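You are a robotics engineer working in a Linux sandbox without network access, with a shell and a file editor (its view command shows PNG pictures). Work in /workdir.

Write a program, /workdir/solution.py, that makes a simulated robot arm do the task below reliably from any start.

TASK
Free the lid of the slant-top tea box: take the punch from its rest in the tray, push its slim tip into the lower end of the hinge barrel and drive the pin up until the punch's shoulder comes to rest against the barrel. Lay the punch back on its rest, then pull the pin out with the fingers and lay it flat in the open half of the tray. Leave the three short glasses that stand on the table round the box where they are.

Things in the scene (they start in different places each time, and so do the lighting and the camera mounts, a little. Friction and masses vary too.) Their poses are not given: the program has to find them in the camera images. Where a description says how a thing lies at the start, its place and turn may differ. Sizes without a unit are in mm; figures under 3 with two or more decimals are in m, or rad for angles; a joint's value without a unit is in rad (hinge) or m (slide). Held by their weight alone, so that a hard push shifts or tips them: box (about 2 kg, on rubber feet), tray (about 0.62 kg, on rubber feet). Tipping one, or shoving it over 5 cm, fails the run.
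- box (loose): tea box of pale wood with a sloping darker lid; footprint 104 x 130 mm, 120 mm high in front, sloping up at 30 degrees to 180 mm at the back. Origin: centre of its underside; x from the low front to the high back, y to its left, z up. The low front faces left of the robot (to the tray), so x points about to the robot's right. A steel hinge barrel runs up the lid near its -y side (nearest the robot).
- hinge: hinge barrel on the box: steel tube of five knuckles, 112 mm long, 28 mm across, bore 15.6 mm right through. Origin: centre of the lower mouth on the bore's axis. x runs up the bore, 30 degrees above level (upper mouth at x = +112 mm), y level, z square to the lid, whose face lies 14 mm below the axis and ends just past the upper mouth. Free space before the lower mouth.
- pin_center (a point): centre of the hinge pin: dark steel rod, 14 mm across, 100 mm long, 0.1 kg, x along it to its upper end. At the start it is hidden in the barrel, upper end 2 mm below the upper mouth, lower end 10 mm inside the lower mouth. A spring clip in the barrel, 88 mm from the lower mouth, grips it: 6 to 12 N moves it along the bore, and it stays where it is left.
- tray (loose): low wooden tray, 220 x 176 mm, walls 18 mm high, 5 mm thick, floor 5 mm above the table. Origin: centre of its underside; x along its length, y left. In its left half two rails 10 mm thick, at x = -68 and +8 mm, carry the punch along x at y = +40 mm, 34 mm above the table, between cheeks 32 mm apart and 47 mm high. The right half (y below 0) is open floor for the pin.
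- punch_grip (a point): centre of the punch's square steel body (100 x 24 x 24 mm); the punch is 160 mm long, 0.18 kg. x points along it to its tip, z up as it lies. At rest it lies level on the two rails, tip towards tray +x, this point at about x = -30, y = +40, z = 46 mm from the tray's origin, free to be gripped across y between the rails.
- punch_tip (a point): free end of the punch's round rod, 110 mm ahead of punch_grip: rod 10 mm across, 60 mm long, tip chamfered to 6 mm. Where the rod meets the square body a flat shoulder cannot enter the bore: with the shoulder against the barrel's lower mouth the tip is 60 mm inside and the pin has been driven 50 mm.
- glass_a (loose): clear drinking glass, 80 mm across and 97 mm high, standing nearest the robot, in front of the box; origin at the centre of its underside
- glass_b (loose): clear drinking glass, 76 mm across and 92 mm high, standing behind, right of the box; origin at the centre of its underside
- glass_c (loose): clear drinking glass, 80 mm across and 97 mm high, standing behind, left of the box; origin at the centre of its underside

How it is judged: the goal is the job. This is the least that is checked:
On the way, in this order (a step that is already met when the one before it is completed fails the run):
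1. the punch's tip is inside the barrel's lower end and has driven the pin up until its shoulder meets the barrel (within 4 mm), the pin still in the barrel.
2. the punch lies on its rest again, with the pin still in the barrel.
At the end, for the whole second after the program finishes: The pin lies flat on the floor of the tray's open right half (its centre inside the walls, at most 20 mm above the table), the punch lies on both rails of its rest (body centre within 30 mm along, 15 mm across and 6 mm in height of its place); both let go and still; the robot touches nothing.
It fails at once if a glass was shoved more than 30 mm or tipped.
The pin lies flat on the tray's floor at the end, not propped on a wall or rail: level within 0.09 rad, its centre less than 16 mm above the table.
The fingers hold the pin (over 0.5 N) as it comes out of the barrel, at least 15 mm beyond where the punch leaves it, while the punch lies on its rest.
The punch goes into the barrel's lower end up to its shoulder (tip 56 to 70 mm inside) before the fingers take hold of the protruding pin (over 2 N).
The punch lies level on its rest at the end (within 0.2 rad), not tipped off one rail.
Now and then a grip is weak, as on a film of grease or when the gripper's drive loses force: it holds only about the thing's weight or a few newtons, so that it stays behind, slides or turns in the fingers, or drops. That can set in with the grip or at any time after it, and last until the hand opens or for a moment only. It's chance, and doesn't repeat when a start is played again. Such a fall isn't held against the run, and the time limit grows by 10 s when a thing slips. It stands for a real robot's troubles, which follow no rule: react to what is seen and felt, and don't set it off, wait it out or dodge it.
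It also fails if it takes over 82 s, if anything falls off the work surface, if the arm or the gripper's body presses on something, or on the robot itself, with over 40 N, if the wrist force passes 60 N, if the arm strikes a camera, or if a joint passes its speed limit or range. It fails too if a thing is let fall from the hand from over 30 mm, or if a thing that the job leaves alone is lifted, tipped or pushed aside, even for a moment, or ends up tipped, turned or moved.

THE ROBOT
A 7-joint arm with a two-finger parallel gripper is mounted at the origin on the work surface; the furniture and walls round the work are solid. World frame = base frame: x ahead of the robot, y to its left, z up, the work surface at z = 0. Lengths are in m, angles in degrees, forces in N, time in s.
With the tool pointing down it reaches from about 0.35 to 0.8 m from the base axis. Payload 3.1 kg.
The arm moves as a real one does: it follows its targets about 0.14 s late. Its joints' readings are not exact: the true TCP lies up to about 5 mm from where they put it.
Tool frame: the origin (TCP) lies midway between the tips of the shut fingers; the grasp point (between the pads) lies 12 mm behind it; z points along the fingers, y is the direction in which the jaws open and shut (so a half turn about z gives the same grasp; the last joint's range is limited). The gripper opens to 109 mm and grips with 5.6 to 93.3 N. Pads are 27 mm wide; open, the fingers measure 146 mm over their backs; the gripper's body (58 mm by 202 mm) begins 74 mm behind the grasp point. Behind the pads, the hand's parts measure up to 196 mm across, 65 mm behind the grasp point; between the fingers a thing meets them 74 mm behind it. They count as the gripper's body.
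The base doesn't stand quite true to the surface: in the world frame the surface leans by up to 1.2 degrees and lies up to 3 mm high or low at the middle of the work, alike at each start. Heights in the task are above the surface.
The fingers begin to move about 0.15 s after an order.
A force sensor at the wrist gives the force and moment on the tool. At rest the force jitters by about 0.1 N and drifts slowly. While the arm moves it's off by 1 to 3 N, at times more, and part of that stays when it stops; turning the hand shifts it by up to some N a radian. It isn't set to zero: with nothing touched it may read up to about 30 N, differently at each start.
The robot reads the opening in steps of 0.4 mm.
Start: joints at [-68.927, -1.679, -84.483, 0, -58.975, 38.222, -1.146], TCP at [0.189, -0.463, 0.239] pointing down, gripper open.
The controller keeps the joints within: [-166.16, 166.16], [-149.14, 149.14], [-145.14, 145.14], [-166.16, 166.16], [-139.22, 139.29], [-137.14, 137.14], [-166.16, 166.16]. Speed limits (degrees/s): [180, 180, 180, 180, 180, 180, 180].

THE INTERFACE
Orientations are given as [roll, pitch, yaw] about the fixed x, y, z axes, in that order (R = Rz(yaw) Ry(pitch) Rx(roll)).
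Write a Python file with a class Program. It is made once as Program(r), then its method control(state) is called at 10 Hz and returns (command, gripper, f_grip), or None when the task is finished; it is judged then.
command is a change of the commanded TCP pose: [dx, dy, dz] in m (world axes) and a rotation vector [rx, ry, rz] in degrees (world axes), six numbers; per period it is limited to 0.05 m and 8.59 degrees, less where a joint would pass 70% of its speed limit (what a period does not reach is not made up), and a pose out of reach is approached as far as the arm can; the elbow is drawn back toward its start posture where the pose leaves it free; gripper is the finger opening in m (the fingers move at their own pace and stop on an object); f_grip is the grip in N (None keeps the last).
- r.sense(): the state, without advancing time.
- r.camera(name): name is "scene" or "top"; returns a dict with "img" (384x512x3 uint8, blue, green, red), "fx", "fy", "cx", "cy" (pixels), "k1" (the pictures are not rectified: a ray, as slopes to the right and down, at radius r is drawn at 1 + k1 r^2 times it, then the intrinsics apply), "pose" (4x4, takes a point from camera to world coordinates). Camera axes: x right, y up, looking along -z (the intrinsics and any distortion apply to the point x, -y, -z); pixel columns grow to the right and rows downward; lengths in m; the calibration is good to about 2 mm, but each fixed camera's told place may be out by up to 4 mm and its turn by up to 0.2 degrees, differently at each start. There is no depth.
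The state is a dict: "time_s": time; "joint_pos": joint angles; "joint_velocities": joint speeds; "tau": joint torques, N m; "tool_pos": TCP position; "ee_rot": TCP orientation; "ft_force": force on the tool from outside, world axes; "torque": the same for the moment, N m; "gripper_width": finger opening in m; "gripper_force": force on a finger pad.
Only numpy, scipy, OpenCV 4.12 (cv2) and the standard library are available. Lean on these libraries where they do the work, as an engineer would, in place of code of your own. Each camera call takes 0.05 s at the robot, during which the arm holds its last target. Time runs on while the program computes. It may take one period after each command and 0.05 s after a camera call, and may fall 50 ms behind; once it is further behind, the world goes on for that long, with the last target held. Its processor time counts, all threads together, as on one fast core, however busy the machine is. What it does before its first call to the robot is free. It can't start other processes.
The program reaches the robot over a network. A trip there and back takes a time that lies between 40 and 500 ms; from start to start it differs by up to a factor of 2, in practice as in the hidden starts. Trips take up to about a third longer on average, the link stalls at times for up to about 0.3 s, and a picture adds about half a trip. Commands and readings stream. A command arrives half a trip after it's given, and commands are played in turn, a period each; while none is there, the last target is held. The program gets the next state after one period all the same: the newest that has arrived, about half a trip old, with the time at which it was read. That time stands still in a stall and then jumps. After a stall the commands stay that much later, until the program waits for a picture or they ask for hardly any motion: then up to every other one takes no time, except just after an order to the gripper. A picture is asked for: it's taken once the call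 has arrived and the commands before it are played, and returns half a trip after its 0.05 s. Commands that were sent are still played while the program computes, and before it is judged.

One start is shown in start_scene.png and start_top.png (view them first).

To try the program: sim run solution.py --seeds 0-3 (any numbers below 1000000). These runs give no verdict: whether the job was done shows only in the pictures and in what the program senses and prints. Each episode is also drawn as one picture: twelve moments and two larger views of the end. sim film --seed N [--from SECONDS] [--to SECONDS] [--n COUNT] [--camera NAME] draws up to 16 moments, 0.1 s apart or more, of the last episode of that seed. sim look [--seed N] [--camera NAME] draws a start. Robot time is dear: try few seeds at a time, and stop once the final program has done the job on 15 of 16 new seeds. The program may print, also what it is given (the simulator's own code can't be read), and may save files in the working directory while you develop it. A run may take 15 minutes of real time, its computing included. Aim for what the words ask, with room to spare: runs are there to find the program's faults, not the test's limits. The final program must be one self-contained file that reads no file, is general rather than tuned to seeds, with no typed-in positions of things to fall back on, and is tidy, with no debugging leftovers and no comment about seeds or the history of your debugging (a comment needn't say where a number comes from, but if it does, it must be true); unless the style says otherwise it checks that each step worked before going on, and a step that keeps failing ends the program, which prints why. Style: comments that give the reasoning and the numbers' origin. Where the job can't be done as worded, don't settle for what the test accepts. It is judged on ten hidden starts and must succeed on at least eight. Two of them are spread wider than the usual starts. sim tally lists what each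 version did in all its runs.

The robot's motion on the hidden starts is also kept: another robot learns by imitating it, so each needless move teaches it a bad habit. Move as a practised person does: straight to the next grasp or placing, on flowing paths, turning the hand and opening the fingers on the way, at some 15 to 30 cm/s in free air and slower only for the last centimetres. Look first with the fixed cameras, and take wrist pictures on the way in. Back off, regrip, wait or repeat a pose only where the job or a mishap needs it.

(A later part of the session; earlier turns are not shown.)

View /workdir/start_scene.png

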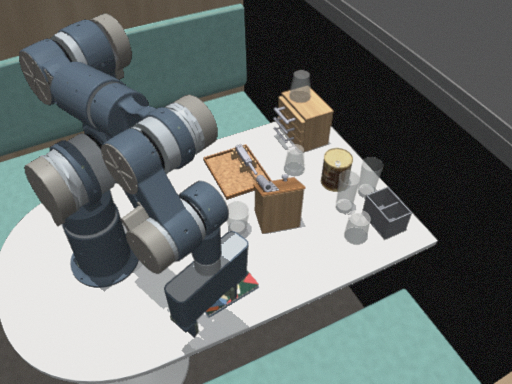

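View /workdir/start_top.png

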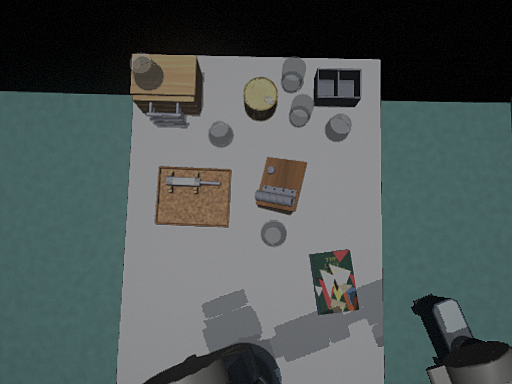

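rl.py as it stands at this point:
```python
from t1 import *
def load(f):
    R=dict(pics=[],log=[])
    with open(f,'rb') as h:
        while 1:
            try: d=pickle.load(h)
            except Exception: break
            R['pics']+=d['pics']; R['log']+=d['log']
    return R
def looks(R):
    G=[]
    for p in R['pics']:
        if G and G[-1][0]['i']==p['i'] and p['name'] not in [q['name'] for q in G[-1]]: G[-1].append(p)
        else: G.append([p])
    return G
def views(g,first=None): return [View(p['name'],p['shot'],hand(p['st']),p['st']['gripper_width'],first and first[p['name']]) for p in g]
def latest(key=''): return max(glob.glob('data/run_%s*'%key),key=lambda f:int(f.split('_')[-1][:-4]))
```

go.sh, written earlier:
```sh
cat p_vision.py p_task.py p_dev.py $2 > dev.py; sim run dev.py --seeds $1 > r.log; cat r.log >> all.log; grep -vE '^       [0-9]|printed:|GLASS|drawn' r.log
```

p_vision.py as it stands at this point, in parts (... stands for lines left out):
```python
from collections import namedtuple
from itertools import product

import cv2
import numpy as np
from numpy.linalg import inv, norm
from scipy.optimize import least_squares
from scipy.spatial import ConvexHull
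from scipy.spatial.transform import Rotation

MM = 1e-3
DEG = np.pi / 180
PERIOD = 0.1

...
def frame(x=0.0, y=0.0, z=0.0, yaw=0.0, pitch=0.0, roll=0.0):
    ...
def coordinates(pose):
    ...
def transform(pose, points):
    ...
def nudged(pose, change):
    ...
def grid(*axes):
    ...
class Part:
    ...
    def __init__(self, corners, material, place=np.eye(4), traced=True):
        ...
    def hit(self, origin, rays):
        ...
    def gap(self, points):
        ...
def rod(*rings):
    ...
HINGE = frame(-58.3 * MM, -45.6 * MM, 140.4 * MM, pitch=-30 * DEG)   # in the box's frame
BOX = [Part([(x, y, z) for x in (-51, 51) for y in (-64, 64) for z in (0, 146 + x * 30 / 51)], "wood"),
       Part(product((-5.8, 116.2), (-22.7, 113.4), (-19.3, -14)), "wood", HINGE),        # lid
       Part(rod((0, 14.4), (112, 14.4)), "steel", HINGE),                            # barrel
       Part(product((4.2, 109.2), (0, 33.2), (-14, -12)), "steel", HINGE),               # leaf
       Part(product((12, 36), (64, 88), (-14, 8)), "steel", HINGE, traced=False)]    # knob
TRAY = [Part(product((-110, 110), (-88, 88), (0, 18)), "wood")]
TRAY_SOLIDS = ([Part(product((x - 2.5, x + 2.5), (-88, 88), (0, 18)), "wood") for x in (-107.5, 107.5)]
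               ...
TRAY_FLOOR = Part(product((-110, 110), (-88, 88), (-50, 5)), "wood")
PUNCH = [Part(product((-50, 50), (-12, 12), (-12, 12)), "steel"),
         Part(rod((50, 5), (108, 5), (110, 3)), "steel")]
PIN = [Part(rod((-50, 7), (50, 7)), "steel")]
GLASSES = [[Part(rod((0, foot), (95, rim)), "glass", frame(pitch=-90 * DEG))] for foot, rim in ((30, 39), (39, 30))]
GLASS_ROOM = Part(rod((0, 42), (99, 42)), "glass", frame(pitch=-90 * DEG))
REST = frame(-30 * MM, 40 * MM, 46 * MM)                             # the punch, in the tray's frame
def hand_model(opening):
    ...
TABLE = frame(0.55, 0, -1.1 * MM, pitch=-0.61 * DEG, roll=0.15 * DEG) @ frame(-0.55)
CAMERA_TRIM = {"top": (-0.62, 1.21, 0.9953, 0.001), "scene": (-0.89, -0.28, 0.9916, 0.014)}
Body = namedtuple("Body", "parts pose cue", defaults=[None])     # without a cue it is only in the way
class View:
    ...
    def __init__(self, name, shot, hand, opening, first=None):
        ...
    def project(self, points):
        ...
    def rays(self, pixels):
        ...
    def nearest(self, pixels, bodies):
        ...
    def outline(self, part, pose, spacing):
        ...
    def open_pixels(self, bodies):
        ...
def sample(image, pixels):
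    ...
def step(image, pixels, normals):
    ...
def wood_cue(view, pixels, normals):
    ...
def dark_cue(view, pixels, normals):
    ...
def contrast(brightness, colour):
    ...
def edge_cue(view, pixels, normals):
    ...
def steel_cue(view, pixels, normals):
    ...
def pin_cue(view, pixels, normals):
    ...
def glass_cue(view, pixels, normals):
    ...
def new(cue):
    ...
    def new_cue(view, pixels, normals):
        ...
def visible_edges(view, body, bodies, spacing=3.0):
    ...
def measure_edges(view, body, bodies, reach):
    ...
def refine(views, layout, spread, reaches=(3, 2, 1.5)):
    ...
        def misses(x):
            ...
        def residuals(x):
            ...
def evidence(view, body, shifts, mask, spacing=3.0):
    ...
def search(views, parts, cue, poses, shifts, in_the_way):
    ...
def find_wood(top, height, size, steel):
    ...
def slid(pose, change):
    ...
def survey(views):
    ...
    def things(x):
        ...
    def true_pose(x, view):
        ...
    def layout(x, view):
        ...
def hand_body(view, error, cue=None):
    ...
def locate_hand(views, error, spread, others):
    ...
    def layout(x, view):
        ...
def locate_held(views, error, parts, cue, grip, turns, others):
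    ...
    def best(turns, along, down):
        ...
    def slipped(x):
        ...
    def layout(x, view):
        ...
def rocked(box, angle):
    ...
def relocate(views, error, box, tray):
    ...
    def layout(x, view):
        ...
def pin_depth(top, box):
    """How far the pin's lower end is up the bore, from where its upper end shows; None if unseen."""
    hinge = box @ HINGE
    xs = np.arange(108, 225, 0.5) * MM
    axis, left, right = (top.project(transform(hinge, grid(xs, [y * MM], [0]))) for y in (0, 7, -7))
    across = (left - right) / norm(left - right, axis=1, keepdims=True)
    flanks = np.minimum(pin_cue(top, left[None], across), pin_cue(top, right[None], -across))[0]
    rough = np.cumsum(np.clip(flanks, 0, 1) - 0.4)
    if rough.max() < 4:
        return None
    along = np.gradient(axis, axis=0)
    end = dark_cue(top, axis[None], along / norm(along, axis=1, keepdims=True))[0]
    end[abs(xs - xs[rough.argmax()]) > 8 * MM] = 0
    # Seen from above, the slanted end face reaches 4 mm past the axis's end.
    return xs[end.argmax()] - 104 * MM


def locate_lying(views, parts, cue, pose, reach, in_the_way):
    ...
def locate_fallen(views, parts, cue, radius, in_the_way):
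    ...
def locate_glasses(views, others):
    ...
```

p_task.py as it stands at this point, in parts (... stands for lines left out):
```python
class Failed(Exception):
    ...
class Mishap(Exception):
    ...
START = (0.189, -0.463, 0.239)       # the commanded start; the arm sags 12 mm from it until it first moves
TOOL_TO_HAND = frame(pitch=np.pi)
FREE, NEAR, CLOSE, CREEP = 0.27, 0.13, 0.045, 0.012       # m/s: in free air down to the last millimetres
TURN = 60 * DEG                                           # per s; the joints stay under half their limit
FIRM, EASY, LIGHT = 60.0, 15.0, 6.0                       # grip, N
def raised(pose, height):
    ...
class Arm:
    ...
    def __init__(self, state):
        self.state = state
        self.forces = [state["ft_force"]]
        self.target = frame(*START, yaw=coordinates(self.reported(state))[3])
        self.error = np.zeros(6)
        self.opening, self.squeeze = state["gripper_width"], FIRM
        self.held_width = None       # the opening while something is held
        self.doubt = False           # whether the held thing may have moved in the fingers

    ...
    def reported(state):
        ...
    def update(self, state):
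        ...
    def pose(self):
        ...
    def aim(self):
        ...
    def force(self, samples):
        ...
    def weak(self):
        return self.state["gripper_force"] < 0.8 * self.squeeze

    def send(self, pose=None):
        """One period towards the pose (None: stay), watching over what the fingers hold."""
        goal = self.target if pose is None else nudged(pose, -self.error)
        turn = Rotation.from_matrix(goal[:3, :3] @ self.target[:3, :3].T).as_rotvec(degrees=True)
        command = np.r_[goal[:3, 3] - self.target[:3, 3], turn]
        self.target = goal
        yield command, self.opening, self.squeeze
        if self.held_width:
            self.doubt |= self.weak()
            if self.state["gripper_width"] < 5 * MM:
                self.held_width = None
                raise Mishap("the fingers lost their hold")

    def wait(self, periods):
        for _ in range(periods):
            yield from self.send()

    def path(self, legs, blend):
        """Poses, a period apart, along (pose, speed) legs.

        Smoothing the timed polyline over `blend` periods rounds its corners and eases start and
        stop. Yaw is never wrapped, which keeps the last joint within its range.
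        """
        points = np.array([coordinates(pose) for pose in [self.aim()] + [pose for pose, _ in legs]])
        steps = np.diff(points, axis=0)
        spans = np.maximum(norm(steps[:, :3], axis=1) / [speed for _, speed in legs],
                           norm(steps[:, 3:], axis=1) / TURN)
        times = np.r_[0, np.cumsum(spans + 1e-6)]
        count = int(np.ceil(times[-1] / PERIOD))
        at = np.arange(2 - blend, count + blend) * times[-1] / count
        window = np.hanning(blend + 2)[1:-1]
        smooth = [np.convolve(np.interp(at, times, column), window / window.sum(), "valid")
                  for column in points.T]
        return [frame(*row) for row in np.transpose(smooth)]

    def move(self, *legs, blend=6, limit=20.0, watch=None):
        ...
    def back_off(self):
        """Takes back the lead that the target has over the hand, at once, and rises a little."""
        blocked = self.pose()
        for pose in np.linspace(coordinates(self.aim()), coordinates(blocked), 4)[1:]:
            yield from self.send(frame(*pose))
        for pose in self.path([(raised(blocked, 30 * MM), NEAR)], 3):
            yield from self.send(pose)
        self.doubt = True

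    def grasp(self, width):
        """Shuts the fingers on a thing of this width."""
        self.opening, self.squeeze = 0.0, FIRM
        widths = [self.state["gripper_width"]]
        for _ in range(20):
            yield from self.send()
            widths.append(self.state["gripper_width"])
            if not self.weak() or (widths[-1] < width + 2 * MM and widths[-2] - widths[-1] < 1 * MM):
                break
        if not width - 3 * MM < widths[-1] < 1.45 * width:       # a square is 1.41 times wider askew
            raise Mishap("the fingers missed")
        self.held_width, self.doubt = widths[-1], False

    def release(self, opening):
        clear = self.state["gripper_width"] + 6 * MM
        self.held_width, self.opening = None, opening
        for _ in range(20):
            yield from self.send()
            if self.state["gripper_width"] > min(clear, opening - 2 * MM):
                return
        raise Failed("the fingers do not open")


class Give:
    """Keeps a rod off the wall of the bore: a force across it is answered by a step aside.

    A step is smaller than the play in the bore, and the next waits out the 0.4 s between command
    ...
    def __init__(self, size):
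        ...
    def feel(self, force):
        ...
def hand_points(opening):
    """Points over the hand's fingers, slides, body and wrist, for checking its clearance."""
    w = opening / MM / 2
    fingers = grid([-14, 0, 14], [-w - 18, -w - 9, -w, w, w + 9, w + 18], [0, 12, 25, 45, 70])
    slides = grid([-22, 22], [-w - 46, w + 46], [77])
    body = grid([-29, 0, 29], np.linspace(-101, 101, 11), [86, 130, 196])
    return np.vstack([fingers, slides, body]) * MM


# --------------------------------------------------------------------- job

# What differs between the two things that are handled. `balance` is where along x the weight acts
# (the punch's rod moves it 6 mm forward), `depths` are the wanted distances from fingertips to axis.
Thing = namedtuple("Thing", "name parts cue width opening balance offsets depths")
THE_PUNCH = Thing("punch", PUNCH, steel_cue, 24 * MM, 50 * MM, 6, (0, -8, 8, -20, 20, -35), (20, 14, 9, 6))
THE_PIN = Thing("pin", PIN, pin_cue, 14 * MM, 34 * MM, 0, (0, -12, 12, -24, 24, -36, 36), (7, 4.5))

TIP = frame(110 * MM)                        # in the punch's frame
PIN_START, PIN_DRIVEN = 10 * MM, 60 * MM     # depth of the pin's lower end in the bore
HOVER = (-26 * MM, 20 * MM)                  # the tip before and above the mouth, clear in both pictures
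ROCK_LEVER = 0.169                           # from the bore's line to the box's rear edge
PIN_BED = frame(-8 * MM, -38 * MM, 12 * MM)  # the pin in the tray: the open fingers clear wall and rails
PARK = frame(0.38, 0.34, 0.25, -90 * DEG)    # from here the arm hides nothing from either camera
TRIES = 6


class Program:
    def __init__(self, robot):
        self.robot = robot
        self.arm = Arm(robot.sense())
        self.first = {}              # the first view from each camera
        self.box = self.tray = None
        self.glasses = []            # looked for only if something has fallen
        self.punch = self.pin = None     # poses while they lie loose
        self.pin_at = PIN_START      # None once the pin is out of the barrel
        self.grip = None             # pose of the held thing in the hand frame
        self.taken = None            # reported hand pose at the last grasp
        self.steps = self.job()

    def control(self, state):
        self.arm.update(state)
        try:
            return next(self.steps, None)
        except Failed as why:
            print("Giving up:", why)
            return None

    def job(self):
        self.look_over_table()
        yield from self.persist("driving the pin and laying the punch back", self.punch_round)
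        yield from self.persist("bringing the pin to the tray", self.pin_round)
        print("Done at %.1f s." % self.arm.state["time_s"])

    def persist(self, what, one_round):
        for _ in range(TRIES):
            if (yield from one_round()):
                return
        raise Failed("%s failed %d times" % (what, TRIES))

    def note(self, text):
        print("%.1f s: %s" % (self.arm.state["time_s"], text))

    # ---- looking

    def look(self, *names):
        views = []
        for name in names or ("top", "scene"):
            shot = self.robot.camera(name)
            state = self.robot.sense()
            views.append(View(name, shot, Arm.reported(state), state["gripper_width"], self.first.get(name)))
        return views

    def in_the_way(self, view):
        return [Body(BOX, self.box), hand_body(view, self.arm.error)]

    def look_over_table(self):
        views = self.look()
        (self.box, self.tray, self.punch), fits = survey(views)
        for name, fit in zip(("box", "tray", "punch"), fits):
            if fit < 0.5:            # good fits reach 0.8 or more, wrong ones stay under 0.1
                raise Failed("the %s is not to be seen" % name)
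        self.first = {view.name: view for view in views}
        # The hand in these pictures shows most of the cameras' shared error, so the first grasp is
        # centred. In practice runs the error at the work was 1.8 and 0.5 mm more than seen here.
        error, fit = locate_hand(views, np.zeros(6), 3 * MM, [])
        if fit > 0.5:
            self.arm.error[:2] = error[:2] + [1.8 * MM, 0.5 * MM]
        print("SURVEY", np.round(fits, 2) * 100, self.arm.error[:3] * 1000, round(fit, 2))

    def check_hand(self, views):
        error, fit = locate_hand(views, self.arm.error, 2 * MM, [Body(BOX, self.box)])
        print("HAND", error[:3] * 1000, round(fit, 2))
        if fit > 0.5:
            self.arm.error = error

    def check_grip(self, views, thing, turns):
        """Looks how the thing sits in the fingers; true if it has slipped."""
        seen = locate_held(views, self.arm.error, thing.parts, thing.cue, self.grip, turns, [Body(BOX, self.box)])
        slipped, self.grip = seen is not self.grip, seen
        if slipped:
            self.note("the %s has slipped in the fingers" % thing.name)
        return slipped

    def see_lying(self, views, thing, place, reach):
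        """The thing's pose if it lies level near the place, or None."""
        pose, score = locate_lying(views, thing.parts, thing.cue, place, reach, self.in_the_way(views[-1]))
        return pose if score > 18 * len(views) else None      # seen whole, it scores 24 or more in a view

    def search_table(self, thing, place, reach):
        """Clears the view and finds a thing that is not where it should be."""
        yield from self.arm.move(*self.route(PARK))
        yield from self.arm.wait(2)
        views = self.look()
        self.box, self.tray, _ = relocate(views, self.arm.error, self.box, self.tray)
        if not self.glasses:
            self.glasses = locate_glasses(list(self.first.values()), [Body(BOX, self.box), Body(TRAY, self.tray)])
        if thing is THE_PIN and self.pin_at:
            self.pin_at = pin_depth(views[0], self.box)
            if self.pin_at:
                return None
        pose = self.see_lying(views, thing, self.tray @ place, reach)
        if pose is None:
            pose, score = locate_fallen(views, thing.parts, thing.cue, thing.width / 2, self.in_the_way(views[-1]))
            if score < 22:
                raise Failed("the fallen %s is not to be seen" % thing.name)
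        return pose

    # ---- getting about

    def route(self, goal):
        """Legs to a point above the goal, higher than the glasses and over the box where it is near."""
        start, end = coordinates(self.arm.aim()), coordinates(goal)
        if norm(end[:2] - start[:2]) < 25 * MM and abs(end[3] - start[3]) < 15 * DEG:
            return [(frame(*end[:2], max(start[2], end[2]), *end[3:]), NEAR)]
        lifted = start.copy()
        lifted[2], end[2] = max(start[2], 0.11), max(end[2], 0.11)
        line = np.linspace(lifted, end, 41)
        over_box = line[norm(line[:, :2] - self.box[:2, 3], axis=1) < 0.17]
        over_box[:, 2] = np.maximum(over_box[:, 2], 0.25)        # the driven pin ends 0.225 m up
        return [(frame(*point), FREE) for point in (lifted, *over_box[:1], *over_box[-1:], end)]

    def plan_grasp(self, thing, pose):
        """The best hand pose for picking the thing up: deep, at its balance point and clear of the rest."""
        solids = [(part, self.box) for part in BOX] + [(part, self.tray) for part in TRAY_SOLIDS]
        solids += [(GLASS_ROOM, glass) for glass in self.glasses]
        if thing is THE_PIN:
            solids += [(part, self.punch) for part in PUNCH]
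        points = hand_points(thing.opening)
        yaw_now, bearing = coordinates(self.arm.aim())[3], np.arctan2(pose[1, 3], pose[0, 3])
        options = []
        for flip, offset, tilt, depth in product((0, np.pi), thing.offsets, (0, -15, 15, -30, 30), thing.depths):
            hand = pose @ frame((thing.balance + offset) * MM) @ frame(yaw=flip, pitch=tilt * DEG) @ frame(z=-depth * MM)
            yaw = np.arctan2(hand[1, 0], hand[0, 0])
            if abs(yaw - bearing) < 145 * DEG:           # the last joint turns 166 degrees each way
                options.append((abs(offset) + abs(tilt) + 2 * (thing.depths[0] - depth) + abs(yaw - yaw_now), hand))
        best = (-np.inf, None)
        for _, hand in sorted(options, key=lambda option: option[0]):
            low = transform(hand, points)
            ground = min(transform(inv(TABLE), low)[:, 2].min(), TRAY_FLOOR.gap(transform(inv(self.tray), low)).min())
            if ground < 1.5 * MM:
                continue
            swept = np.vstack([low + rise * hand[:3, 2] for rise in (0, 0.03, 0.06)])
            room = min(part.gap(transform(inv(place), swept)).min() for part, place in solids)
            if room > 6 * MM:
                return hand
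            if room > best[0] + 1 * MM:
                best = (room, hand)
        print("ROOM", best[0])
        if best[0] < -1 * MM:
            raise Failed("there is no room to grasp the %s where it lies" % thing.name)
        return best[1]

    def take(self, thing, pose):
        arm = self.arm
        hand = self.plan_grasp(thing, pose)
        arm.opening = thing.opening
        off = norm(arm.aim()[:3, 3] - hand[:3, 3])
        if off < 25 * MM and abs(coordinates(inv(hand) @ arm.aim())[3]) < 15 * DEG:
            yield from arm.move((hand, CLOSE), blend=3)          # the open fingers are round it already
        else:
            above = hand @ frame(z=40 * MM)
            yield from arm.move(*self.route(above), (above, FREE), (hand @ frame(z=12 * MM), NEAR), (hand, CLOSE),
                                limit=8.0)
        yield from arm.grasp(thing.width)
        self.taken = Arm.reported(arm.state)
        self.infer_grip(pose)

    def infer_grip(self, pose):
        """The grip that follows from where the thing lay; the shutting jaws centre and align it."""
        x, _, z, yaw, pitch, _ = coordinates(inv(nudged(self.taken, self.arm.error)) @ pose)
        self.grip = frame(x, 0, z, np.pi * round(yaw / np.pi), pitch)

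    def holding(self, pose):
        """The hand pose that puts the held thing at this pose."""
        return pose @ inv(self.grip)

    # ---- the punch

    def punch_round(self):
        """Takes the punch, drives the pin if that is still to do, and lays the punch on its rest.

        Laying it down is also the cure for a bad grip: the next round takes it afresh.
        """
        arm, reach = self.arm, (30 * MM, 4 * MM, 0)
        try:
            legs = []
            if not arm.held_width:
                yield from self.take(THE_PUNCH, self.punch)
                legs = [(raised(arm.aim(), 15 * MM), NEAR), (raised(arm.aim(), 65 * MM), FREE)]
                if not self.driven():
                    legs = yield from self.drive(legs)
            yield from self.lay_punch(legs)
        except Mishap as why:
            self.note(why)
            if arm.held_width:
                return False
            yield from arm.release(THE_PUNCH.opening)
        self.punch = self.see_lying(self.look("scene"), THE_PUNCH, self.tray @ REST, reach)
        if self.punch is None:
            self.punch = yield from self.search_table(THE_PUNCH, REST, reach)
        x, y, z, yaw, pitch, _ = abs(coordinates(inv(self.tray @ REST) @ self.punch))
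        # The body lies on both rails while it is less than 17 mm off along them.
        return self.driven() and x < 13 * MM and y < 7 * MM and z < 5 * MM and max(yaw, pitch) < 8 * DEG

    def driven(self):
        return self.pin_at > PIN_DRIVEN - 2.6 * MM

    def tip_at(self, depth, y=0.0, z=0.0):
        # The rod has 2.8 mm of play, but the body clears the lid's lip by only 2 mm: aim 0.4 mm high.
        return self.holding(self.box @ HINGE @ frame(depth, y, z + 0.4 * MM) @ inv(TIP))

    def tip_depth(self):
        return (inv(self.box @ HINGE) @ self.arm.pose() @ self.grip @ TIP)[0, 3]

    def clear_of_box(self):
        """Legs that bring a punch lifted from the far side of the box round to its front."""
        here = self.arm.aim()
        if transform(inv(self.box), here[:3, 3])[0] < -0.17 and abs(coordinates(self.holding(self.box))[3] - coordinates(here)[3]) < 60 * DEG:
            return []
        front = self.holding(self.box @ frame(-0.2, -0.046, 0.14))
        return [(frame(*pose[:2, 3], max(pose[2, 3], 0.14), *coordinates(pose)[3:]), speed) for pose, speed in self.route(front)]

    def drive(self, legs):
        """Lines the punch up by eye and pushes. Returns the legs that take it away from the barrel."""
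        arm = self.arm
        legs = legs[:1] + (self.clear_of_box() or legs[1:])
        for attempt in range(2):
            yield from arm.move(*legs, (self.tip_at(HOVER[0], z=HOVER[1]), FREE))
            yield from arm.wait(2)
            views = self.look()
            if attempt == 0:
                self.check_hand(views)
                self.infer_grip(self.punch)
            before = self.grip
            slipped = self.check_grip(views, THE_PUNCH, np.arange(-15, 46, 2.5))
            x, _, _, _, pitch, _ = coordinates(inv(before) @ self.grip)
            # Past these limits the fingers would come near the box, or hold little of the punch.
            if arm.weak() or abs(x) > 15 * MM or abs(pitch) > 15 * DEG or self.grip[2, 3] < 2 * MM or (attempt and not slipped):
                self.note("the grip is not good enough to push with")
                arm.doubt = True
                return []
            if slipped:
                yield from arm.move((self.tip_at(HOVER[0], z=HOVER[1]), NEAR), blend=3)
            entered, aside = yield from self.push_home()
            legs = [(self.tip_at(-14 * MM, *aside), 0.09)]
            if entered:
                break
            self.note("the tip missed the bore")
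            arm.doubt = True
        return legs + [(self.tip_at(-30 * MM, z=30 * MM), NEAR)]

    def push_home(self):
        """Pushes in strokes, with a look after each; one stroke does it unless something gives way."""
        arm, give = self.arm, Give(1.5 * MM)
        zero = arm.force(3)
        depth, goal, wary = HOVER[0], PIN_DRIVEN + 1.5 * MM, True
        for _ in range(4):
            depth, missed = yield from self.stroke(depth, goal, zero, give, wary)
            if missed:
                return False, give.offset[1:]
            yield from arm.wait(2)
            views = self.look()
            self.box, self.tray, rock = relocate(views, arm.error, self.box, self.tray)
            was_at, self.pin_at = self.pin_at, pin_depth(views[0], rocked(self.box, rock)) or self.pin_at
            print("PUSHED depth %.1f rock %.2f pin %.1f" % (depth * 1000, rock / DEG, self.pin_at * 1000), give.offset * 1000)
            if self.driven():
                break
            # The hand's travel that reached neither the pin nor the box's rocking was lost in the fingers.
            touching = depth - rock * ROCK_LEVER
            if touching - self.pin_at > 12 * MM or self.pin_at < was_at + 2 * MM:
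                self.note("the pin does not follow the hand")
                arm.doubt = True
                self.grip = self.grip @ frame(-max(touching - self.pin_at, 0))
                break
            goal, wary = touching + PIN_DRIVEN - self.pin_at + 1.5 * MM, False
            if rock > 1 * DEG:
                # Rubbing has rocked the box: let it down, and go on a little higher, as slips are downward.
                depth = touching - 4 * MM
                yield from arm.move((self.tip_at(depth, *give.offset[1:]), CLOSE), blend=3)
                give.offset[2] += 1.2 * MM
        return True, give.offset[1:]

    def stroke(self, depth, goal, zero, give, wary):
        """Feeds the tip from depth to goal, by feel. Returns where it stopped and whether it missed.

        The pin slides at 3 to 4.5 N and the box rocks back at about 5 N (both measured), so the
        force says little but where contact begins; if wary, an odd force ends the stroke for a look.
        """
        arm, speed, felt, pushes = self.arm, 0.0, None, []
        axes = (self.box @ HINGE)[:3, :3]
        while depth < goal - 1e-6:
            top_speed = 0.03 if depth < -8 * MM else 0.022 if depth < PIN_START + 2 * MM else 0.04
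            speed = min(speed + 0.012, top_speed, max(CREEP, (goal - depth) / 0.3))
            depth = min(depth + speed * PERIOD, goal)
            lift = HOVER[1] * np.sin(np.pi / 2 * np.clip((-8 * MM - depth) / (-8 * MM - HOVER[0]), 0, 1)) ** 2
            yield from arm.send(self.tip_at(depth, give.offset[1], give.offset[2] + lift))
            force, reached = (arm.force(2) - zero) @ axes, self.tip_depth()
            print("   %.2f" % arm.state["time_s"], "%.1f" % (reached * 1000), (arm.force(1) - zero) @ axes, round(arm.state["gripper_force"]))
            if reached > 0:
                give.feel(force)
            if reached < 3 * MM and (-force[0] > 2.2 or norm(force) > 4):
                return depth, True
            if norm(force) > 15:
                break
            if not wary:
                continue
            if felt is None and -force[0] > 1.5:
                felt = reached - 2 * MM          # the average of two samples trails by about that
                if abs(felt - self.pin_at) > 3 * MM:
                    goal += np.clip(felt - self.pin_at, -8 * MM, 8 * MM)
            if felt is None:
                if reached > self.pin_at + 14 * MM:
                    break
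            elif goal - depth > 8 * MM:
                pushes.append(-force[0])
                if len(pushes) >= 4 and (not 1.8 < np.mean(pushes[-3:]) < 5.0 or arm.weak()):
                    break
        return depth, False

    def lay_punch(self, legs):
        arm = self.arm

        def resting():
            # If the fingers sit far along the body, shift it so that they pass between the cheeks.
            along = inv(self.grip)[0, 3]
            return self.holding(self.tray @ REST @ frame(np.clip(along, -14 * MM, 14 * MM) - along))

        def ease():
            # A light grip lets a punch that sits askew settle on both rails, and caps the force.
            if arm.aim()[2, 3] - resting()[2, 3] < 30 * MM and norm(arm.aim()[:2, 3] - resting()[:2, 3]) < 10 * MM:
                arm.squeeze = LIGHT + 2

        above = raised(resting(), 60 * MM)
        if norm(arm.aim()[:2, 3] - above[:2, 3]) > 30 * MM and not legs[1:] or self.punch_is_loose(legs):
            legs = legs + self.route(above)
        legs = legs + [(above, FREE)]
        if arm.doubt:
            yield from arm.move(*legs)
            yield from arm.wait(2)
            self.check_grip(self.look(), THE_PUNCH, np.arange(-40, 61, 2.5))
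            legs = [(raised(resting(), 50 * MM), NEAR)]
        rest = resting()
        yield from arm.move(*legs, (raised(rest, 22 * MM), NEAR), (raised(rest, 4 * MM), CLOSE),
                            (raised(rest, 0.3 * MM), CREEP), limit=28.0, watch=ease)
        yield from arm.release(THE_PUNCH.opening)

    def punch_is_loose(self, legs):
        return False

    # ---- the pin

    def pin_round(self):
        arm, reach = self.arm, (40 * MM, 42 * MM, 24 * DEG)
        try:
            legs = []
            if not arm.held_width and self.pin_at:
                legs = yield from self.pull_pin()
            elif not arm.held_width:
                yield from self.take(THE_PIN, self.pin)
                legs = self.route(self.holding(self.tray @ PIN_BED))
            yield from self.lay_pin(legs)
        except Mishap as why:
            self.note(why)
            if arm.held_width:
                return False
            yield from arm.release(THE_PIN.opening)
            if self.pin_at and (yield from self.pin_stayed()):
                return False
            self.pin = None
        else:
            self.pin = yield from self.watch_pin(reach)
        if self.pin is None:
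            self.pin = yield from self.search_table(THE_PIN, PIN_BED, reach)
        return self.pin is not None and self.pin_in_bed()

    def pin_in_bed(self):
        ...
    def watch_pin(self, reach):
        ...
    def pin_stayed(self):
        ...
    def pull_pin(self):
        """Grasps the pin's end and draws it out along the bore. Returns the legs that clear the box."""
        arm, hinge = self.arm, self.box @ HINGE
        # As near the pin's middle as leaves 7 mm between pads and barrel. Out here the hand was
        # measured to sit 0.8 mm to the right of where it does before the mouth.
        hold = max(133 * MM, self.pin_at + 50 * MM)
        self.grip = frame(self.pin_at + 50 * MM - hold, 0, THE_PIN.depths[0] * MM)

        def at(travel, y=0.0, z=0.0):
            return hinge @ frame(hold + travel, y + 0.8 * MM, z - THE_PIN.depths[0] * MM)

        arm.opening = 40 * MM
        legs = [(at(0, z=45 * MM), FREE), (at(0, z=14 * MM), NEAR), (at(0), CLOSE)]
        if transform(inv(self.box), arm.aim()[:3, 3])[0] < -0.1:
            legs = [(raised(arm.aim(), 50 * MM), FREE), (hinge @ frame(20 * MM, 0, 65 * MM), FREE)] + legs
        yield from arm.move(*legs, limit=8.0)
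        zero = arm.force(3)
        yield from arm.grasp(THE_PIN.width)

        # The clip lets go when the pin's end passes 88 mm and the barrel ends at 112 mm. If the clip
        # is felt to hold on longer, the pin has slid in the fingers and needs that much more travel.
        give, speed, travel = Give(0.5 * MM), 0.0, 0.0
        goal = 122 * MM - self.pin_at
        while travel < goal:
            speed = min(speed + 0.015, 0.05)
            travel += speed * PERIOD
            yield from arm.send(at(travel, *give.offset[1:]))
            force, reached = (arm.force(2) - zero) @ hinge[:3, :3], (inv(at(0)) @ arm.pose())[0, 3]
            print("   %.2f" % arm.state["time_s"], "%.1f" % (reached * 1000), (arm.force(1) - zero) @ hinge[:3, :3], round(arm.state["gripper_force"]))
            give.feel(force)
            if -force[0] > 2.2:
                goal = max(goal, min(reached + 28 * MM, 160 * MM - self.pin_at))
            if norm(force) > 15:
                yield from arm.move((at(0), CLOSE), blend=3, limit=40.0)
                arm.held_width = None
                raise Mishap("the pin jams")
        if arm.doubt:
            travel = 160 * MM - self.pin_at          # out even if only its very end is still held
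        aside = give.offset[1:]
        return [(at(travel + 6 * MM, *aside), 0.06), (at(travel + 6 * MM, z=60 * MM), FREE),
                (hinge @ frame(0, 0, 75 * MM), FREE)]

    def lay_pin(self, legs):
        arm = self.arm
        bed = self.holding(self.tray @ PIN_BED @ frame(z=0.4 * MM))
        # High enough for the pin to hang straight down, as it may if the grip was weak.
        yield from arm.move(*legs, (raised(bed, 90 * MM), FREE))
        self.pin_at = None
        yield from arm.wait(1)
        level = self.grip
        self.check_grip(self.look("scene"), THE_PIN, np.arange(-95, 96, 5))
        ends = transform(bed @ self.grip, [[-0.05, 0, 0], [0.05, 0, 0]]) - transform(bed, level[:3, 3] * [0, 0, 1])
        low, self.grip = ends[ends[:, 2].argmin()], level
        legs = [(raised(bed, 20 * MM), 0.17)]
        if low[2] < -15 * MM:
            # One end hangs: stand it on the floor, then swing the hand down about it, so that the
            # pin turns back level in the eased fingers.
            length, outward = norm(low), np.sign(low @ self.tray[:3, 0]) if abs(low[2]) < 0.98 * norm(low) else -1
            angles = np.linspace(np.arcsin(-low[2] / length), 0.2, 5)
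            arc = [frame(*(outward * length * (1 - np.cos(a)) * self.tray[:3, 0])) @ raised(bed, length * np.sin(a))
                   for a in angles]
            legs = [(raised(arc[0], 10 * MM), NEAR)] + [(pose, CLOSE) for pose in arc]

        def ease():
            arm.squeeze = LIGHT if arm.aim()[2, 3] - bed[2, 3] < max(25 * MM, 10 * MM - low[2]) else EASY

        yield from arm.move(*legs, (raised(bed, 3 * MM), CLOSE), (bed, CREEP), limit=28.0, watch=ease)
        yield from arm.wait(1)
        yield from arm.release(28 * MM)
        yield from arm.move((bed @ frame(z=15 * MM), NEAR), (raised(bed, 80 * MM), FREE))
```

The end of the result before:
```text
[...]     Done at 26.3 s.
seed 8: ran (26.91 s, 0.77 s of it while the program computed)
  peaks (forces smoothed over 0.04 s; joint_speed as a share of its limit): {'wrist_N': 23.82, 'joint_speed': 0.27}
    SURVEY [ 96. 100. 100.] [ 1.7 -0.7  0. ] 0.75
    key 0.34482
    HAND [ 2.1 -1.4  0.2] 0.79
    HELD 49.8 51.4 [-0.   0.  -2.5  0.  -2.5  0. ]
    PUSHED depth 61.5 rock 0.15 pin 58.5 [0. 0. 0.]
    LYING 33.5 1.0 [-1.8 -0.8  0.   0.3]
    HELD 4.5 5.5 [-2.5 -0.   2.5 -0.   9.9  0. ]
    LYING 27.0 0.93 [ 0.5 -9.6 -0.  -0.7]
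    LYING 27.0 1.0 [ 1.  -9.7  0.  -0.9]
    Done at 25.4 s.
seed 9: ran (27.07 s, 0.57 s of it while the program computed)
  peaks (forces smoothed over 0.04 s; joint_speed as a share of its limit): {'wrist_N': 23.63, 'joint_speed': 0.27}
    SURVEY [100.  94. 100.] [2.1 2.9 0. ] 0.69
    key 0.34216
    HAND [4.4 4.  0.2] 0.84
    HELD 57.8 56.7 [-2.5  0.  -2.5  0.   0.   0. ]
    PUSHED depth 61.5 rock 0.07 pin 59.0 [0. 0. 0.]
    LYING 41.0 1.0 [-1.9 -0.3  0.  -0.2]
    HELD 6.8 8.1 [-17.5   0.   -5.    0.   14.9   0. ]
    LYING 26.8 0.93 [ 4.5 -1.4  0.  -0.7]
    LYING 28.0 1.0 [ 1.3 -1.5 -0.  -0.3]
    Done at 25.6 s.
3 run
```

```bash
cd /workdir; sed -n '/seed 8: ran/,/seed 9: ran/p' r.log | grep -E '^       [0-9]' | awk 'NR%2'; cat > summ.py <<'E'
from rl import *
import sys,re
np.set_printoptions(precision=1)
for key in sys.argv[1:] or re.findall(r'key (\S+)',open('r.log').read()):
    R=load(latest(key)); L=R['log']; print(key); i=0
    while i<len(L):
        j=i
        while j<len(L) and L[j]['where']==L[i]['where']: j+=1
        f=np.array([l['ft_force'] for l in L[i:j]])-L[0]['ft_force']; k=norm(f,axis=1).argmax(); p=np.array([l['tool_pos'] for l in L[max(i-1,0):j]])
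        print('  %5.1f %4.1f'%(L[i]['time_s'],L[min(j,len(L)-1)]['time_s']-L[i]['time_s']),L[i]['where'].replace('persist.','').ljust(48),'F',f[k],'end',L[j-1]['tool_pos']*1000,'w %.1f'%(L[j-1]['gripper_width']*1000),'gf',round(min(l['gripper_force'] for l in L[i:j])),round(L[j-1]['gripper_force'])); i=j
E
python3 summ.py 0.34482
```

```bash
cd /workdir; ls pics | tail -4; cp $(ls -t pics/film_*_8.png | head -1) z.png
```

View /workdir/z.png

```text
       7.47 -25.9 [-0.   1.1 -0. ] 60
       7.68 -25.3 [-0.5  0.7  0. ] 60
       7.88 -18.7 [ 0.2  1.2 -0.1] 60
       8.07 -12.8 [-0.2  1.2 -0.8] 60
       8.28 -7.1 [-0.1  1.1 -0.3] 60
       8.47 -3.2 [-0.4  1.5 -0.4] 60
       8.68 1.3 [-0.2  1.3 -0.2] 60
       8.87 5.6 [-0.4  1.4 -0.1] 60
       9.08 10.0 [-2.5  0.5  0. ] 60
       9.28 15.3 [-4.3  0.8  0.4] 60
       9.47 23.9 [-4.6  0.7 -0.3] 60
       9.68 32.1 [-3.3  0.6 -0.1] 60
       9.88 40.1 [-3.6  1.2  0.2] 60
       10.07 48.1 [-3.8  0.5  0.1] 60
       10.28 55.2 [-3.3  1.4  0.8] 60
       10.48 58.5 [-3.7  0.8 -0.1] 60
       17.93 -0.4 [0.2 0.1 0.5] 60
       18.13 -0.2 [-2.3  0.2  2.2] 60
       18.33 4.7 [-3.7  1.4  3.4] 60
       18.54 15.4 [-3.2  1.9  2. ] 60
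       18.73 25.5 [-3.6  2.4 -1.1] 60
       18.94 37.0 [-2.1  1.3 -2.6] 60
       19.14 46.7 [-0.7  1.2 -2.5] 60
       19.34 56.6 [-0.3  0.6 -1. ] 60
0.34482
    0.0  4.9 punch_round.take.move                            F [-2.7 -2.7 -1.2] end [589.6 175.6  35.1] w 50.0 gf 0 0
    4.9  0.5 punch_round.take.grasp                           F [ 0.2  2.2 -0.7] end [590.3 176.2  25.9] w 24.8 gf 0 3
    5.4  1.4 punch_round.drive.move                           F [-1.4  1.2 -4.1] end [507.  102.   78.1] w 23.8 gf 60 60
    6.8  0.2 punch_round.drive.wait                           F [-2.4  1.8 -1.4] end [494.   89.7  75.9] w 23.8 gf 60 60
    7.0  3.6 punch_round.drive.push_home.stroke               F [-1.6  5.4 -4.2] end [504.6   1.7  99. ] w 23.8 gf 60 60
   10.6  0.2 punch_round.drive.push_home.wait                 F [-1.6  6.1 -3.3] end [504.9   0.1 100. ] w 23.8 gf 60 60
   10.8  3.5 punch_round.lay_punch.move                       F [-1.4  6.3 -3.6] end [590.1 173.   27.9] w 24.1 gf 8 8
   14.3  0.3 punch_round.lay_punch.release                    F [-0.6  1.5 -2.6] end [590.3 173.   25.9] w 24.1 gf 8 8
   14.6  2.7 pin_round.pull_pin.move                          F [-0.4  3.1 -1.1] end [ 528.8 -140.9  202.9] w 40.0 gf 0 0
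   17.3  0.5 pin_round.pull_pin.grasp                         F [-0.6  1.6  0.6] end [ 529.8 -144.   198.8] w 40.0 gf 0 0
   17.8  1.5 pin_round.pull_pin                               F [-0.   6.6  1.6] end [ 536.1 -188.5  224.9] w 13.0 gf 60 60
   19.3  2.3 pin_round.lay_pin.move                           F [-2.6  2.7 -1.2] end [507.2  99.  129.2] w 13.0 gf 60 60
   21.6  0.1 pin_round.lay_pin.wait                           F [-1.2  2.3 -2.4] end [507.4 115.  114.7] w 13.0 gf 60 60
   21.7  1.9 pin_round.lay_pin.move                           F [-1.8  0.9  5.4] end [509.1 140.6   4.8] w 13.7 gf 6 10
   23.7  0.1 pin_round.lay_pin.wait                           F [-2.6  1.1  4.2] end [509.2 140.6   4.8] w 13.7 gf 10 10
   23.8  0.3 pin_round.lay_pin.release                        F [-3.5  0.4  8.1] end [509.2 140.6   4.7] w 13.7 gf 11 12
   24.1  0.9 pin_round.lay_pin.move                           F [-15.4   2.5  21.6] end [511.4 141.2  68. ] w 28.1 gf 0 0
   25.0  0.4 pin_round.watch_pin.wait                         F [-0.1  1.6  1.1] end [508.1 140.4  82.4] w 28.1 gf 0 0
   25.4  0.0                                                  F [-0.9  1.2 -0.4] end [508.4 140.3  82.7] w 28.1 gf 0 0
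```

```text
look_1.png
look_2.png
part_0_1.png
part_1_3.png
```

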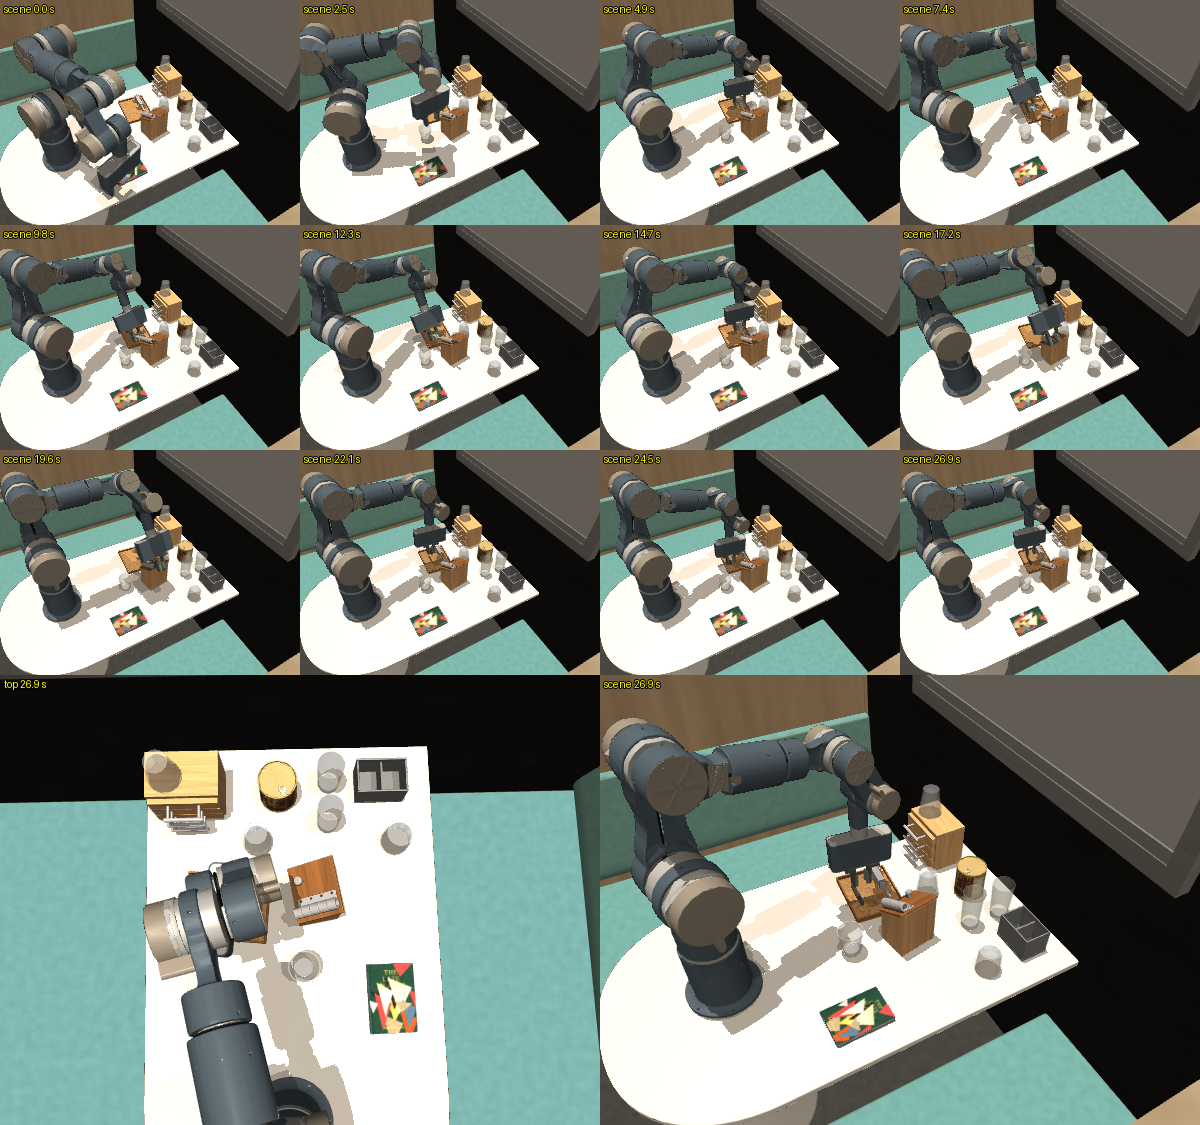

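```bash
cd /workdir; cat > ed.py <<'E'
def ed(f,*pairs):
    s=open(f).read()
    for a,b in pairs:
        if isinstance(a,tuple):
            i=s.index(a[0]); j=s.index(a[1],i); s=s[:i]+b+s[j:]
        else:
            assert s.count(a)==1,(s.count(a),a); s=s.replace(a,b)
    open(f,'w').write(s)
E
python3 - <<'E'
from ed import ed
ed('p_vision.py',("reaches 4 mm past the axis's end.\n    return xs[end.argmax()] - 104 * MM","reaches 3 mm past the axis's end.\n    return xs[end.argmax()] - 103 * MM"))
ed('p_task.py',
("        self.error = np.zeros(6)\n","        self.pace = np.zeros(6)      # change of the target's coordinates in the last period\n        self.error = np.zeros(6)\n"),
('''        return self.state["gripper_force"] < 0.8 * self.squeeze
''','''        """Whether the drive has lost force, or the fingers have slid onto a thinner part."""
        return (self.state["gripper_force"] < 0.8 * self.squeeze
                or self.state["gripper_width"] < (self.held_width or 0) - 3 * MM)
'''),
("        self.target = goal\n","        self.pace, self.target = coordinates(goal) - coordinates(self.target), goal\n"),
("        steps = np.diff(points, axis=0)\n","        points[0] += self.pace * (blend - 1) / 2         # a hand under way carries on without a jerk\n        steps = np.diff(points, axis=0)\n"),
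(("        at = np.arange(2 - blend","    def move"),'''        ticks = np.arange(2 - blend, count + blend)
        samples = interp1d(times, points, axis=0)(np.clip(ticks / count, 0, 1) * times[-1])
        samples += np.minimum(ticks, 0)[:, None] * self.pace
        window = np.hanning(blend + 2)[1:-1, None]
        return [frame(*row) for row in convolve(samples, window / window.sum(), "valid", "direct")]

'''),
('''        for pose in self.path([(raised(blocked''','''        yield from self.send()
        for pose in self.path([(raised(blocked'''),
(("        widths = [self.state","        self.held_width, self.doubt = widths"),'''        limp = 0
        for _ in range(20):
            yield from self.send()
            gap = self.state["gripper_width"]
            limp += gap < width + 2 * MM
            if not self.weak() or limp > 4:          # a sound grip builds up within a period
                break
        if not width - 3 * MM < gap < 1.45 * width:          # a square is 1.41 times wider askew
            raise Mishap("the fingers missed")
        if self.weak():
            raise Mishap("the grip is weak")
'''),
("= widths[-1], False","= gap, False"),
("max(start[2], 0.11), max(end[2], 0.11)","max(start[2], 0.125), max(end[2], 0.125)"),
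("axis=1) < 0.17]","axis=1) < 0.2]        # box 85 + punch 110 mm"),
(("            legs = []\n            if not arm.held_width:\n                yield from self.take(THE_PUNCH","        except Mishap"),'''            fresh = not arm.held_width
            if fresh:
                yield from self.take(THE_PUNCH, self.punch)
            if fresh and not self.driven():
                legs = yield from self.drive()
            else:
                legs = self.route(self.holding(self.tray @ REST))
            yield from self.lay_punch(legs)
'''),
("        x, y, z, yaw, pitch, _ = abs(","        return self.driven() and self.punch_rests()\n\n    def punch_rests(self):\n        x, y, z, yaw, pitch, _ = abs("),
("return self.driven() and x <","return x <"),
(("    def clear_of_box","    def drive(self"),""),
("def drive(self, legs)","def drive(self)"),
("        legs = legs[:1] + (self.clear_of_box() or legs[1:])\n",'''        if self.punch_rests():
            legs = [(raised(arm.aim(), 15 * MM), NEAR), (raised(arm.aim(), 65 * MM), FREE)]
        else:
            legs = self.route(self.holding(self.box @ frame(-0.21, HINGE[1, 3], 0.14)))
'''),
("PIN_DRIVEN + 1.5 * MM, True","PIN_DRIVEN + 2 * MM, True"),("- self.pin_at + 1.5 * MM, False","- self.pin_at + 2 * MM, False"),
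("                return depth, True\n","                yield from arm.send()\n                return depth, True\n"),
(("        above = raised(resting(), 60","        if arm.doubt:"),"        legs = legs + [(raised(resting(), 60 * MM), FREE)]\n"),
(("    def punch_is_loose","    # ---- the pin"),""),
("frame(z=0.4 * MM))\n        # High","frame(z=1.8 * MM))\n        # High"),
("            if norm(force) > 15:\n                yield from arm.move((at(0)","            if norm(force) > 15:\n                yield from arm.send()\n                yield from arm.move((at(0)"),
("goal = 122 * MM - self.pin_at","goal = 112 * MM - self.pin_at"),
("reached + 28 * MM","reached + 20 * MM"),
("[(at(travel + 6 * MM, *aside), 0.06), (at(travel + 6 * MM, z=60 * MM), FREE),","[(at(travel + 22 * MM, *aside), 0.07), (at(travel + 22 * MM, z=60 * MM), FREE),"),
("travel = 160 * MM - self.pin_at ","travel = 145 * MM - self.pin_at "),
("28 * MM, 160" if 0 else "160 * MM - self.pin_at))","145 * MM - self.pin_at))"),
)
ed('p_vision.py',("from scipy.optimize","from scipy.interpolate import interp1d\nfrom scipy.optimize"),("from scipy.spatial import","from scipy.signal import convolve\nfrom scipy.spatial import"))
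E
sh go.sh 10-15
```

```text
seed 10: ran (33.49 s, 0.4 s of it while the program computed)
  peaks (forces smoothed over 0.04 s; joint_speed as a share of its limit): {'wrist_N': 6.37, 'joint_speed': 0.28}
    SURVEY [100.  84. 100.] [-0.4 -0.3  0. ] 0.71
    key 0.35819
    HAND [-0.5 -2.4  0.3] 0.8
    HELD 41.7 41.5 [-5.   0.  -2.5 -0.   0.  -0. ]
    PUSHED depth 62.0 rock 0.21 pin 59.5 [0. 0. 0.]
    LYING 32.3 1.0 [ 0.3 -1.7  0.   0.2]
    20.1 s: the fingers lost their hold
    HELD 6.5 6.3 [-2.5  0.   0.   0.   0.   0. ]
    LYING 25.2 1.0 [-0.4 -2.7  0.   0.1]
    LYING 25.2 1.0 [-0.3 -2.8 -0.   0.2]
    Done at 32.0 s.
seed 11: ran (32.07 s, 0.63 s of it while the program computed)
  peaks (forces smoothed over 0.04 s; joint_speed as a share of its limit): {'wrist_N': 14.2, 'joint_speed': 0.27}
    SURVEY [ 99.  89. 100.] [-2.2  0.8  0. ] 0.81
    key 0.34818
    HAND [-2.4  1.1  0.5] 0.9
    HELD 43.6 45.5 [-17.5  -0.  -20.    0.    0.    0. ]
    PUSHED depth 62.0 rock -0.06 pin 61.0 [0. 0. 0.]
    HELD 23.1 23.0 [-0.  0. -5.  0. -5.  0.]
    LYING 34.5 1.0 [-2.4 -1.3  0.   0.1]
    16.6 s: the hand met something
    HELD 4.1 5.4 [ -0.   -0.  -15.   -0.  -19.9   0. ]
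    LYING 28.8 1.0 [  0.8 -15.3  -0.   -2. ]
    LYING 30.6 1.0 [ -0.5 -23.4   0.   -1.3]
    LYING 30.6 1.0 [ -0.4 -23.4   0.   -1.3]
    Done at 30.6 s.
seed 12: ran (28.57 s, 0.57 s of it while the program computed)
  peaks (forces smoothed over 0.04 s; joint_speed as a share of its limit): {'wrist_N': 6.73, 'joint_speed': 0.25}
    SURVEY [ 97.  97. 100.] [-0.1  2.2  0. ] 0.78
    key 0.35138
    HAND [2.6 1.4 0.2] 0.72
    HELD 44.2 44.3 [-2.5 -0.  -2.5 -0.   0.  -0. ]
    PUSHED depth 62.0 rock 0.19 pin 59.5 [0. 0. 0.]
    HELD 35.5 37.7 [  0.   -0.  -17.5   0.   -9.9   0. ]
    LYING 28.0 1.0 [-4.4 -1.   0.   0.6]
    HELD 4.1 6.2 [-22.5   0.  -20.    0.   -5.    0. ]
    LYING 25.2 1.0 [-1.7 -1.8  0.  -1.1]
    LYING 25.3 1.0 [ 1.3 -2.5 -0.  -0.3]
    Done at 27.1 s.
seed 13: ran (27.79 s, 0.44 s of it while the program computed)
  peaks (forces smoothed over 0.04 s; joint_speed as a share of its limit): {'wrist_N': 6.41, 'joint_speed': 0.26}
    SURVEY [100.  90. 100.] [-0.5  0.4  0. ] 0.73
    key 0.36985
    HAND [2.6 0.6 0.3] 0.77
    HELD 38.1 38.0 [ 2.5  0.   2.5  0.   0.  -0. ]
    PUSHED depth 62.0 rock 0.27 pin 59.0 [0. 0. 0.]
    LYING 30.1 1.0 [-0.3 -2.2  0.   0.4]
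    HELD 3.9 7.3 [  5.   -0.  -17.5  -0.  -24.9  -0. ]
    LYING 30.6 0.94 [  3.1 -14.6   0.   -1.9]
    LYING 28.3 0.94 [ 2.2 -5.5 -0.  -1.2]
    LYING 28.1 0.94 [ 4.7 -5.3  0.  -1.2]
    Done at 26.3 s.
seed 14: ran (27.82 s, 0.45 s of it while the program computed)
  peaks (forces smoothed over 0.04 s; joint_speed as a share of its limit): {'wrist_N': 6.39, 'joint_speed': 0.28}
    SURVEY [99. 89. 97.] [-1.4  2.2  0. ] 0.74
    key 0.34621
    HAND [-2.9  2.9  0.1] 0.73
    HELD 55.4 54.6 [-2.5  0.   0.   0.   0.   0. ]
    PUSHED depth 62.0 rock 0.28 pin 59.0 [0. 0. 0.]
    LYING 37.2 0.94 [ 0.5 -0.9  0.  -0. ]
    HELD 4.6 7.8 [ -2.5   0.  -10.    0.   -9.9   0. ]
    LYING 25.1 1.0 [ 1.1 -9.2 -0.   0.9]
    LYING 26.1 1.0 [ 1.1 -9.1 -0.   1. ]
    Done at 26.3 s.
seed 15: ran (27.14 s, 0.42 s of it while the program computed)
  peaks (forces smoothed over 0.04 s; joint_speed as a share of its limit): {'wrist_N': 6.3, 'joint_speed': 0.26}
    SURVEY [99. 81. 99.] [-1.2 -0.6  0. ] 0.67
    key 0.34860
    HAND [1.2 0.7 0.2] 0.81
    HELD 40.1 38.6 [ 0.  -0.   2.5 -0.   2.5 -0. ]
    PUSHED depth 62.0 rock 0.08 pin 59.5 [0. 0. 0.]
    LYING 31.3 1.0 [-1.2 -1.2  0.  -0. ]
    HELD 4.6 7.6 [  5.    0.  -20.   -0.  -29.8  -0. ]
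    LYING 28.4 0.94 [ 3.9 -3.2 -0.  -1. ]
    LYING 28.5 0.94 [ 4.  -3.3 -0.  -1.2]
    Done at 25.7 s.
6 run
```

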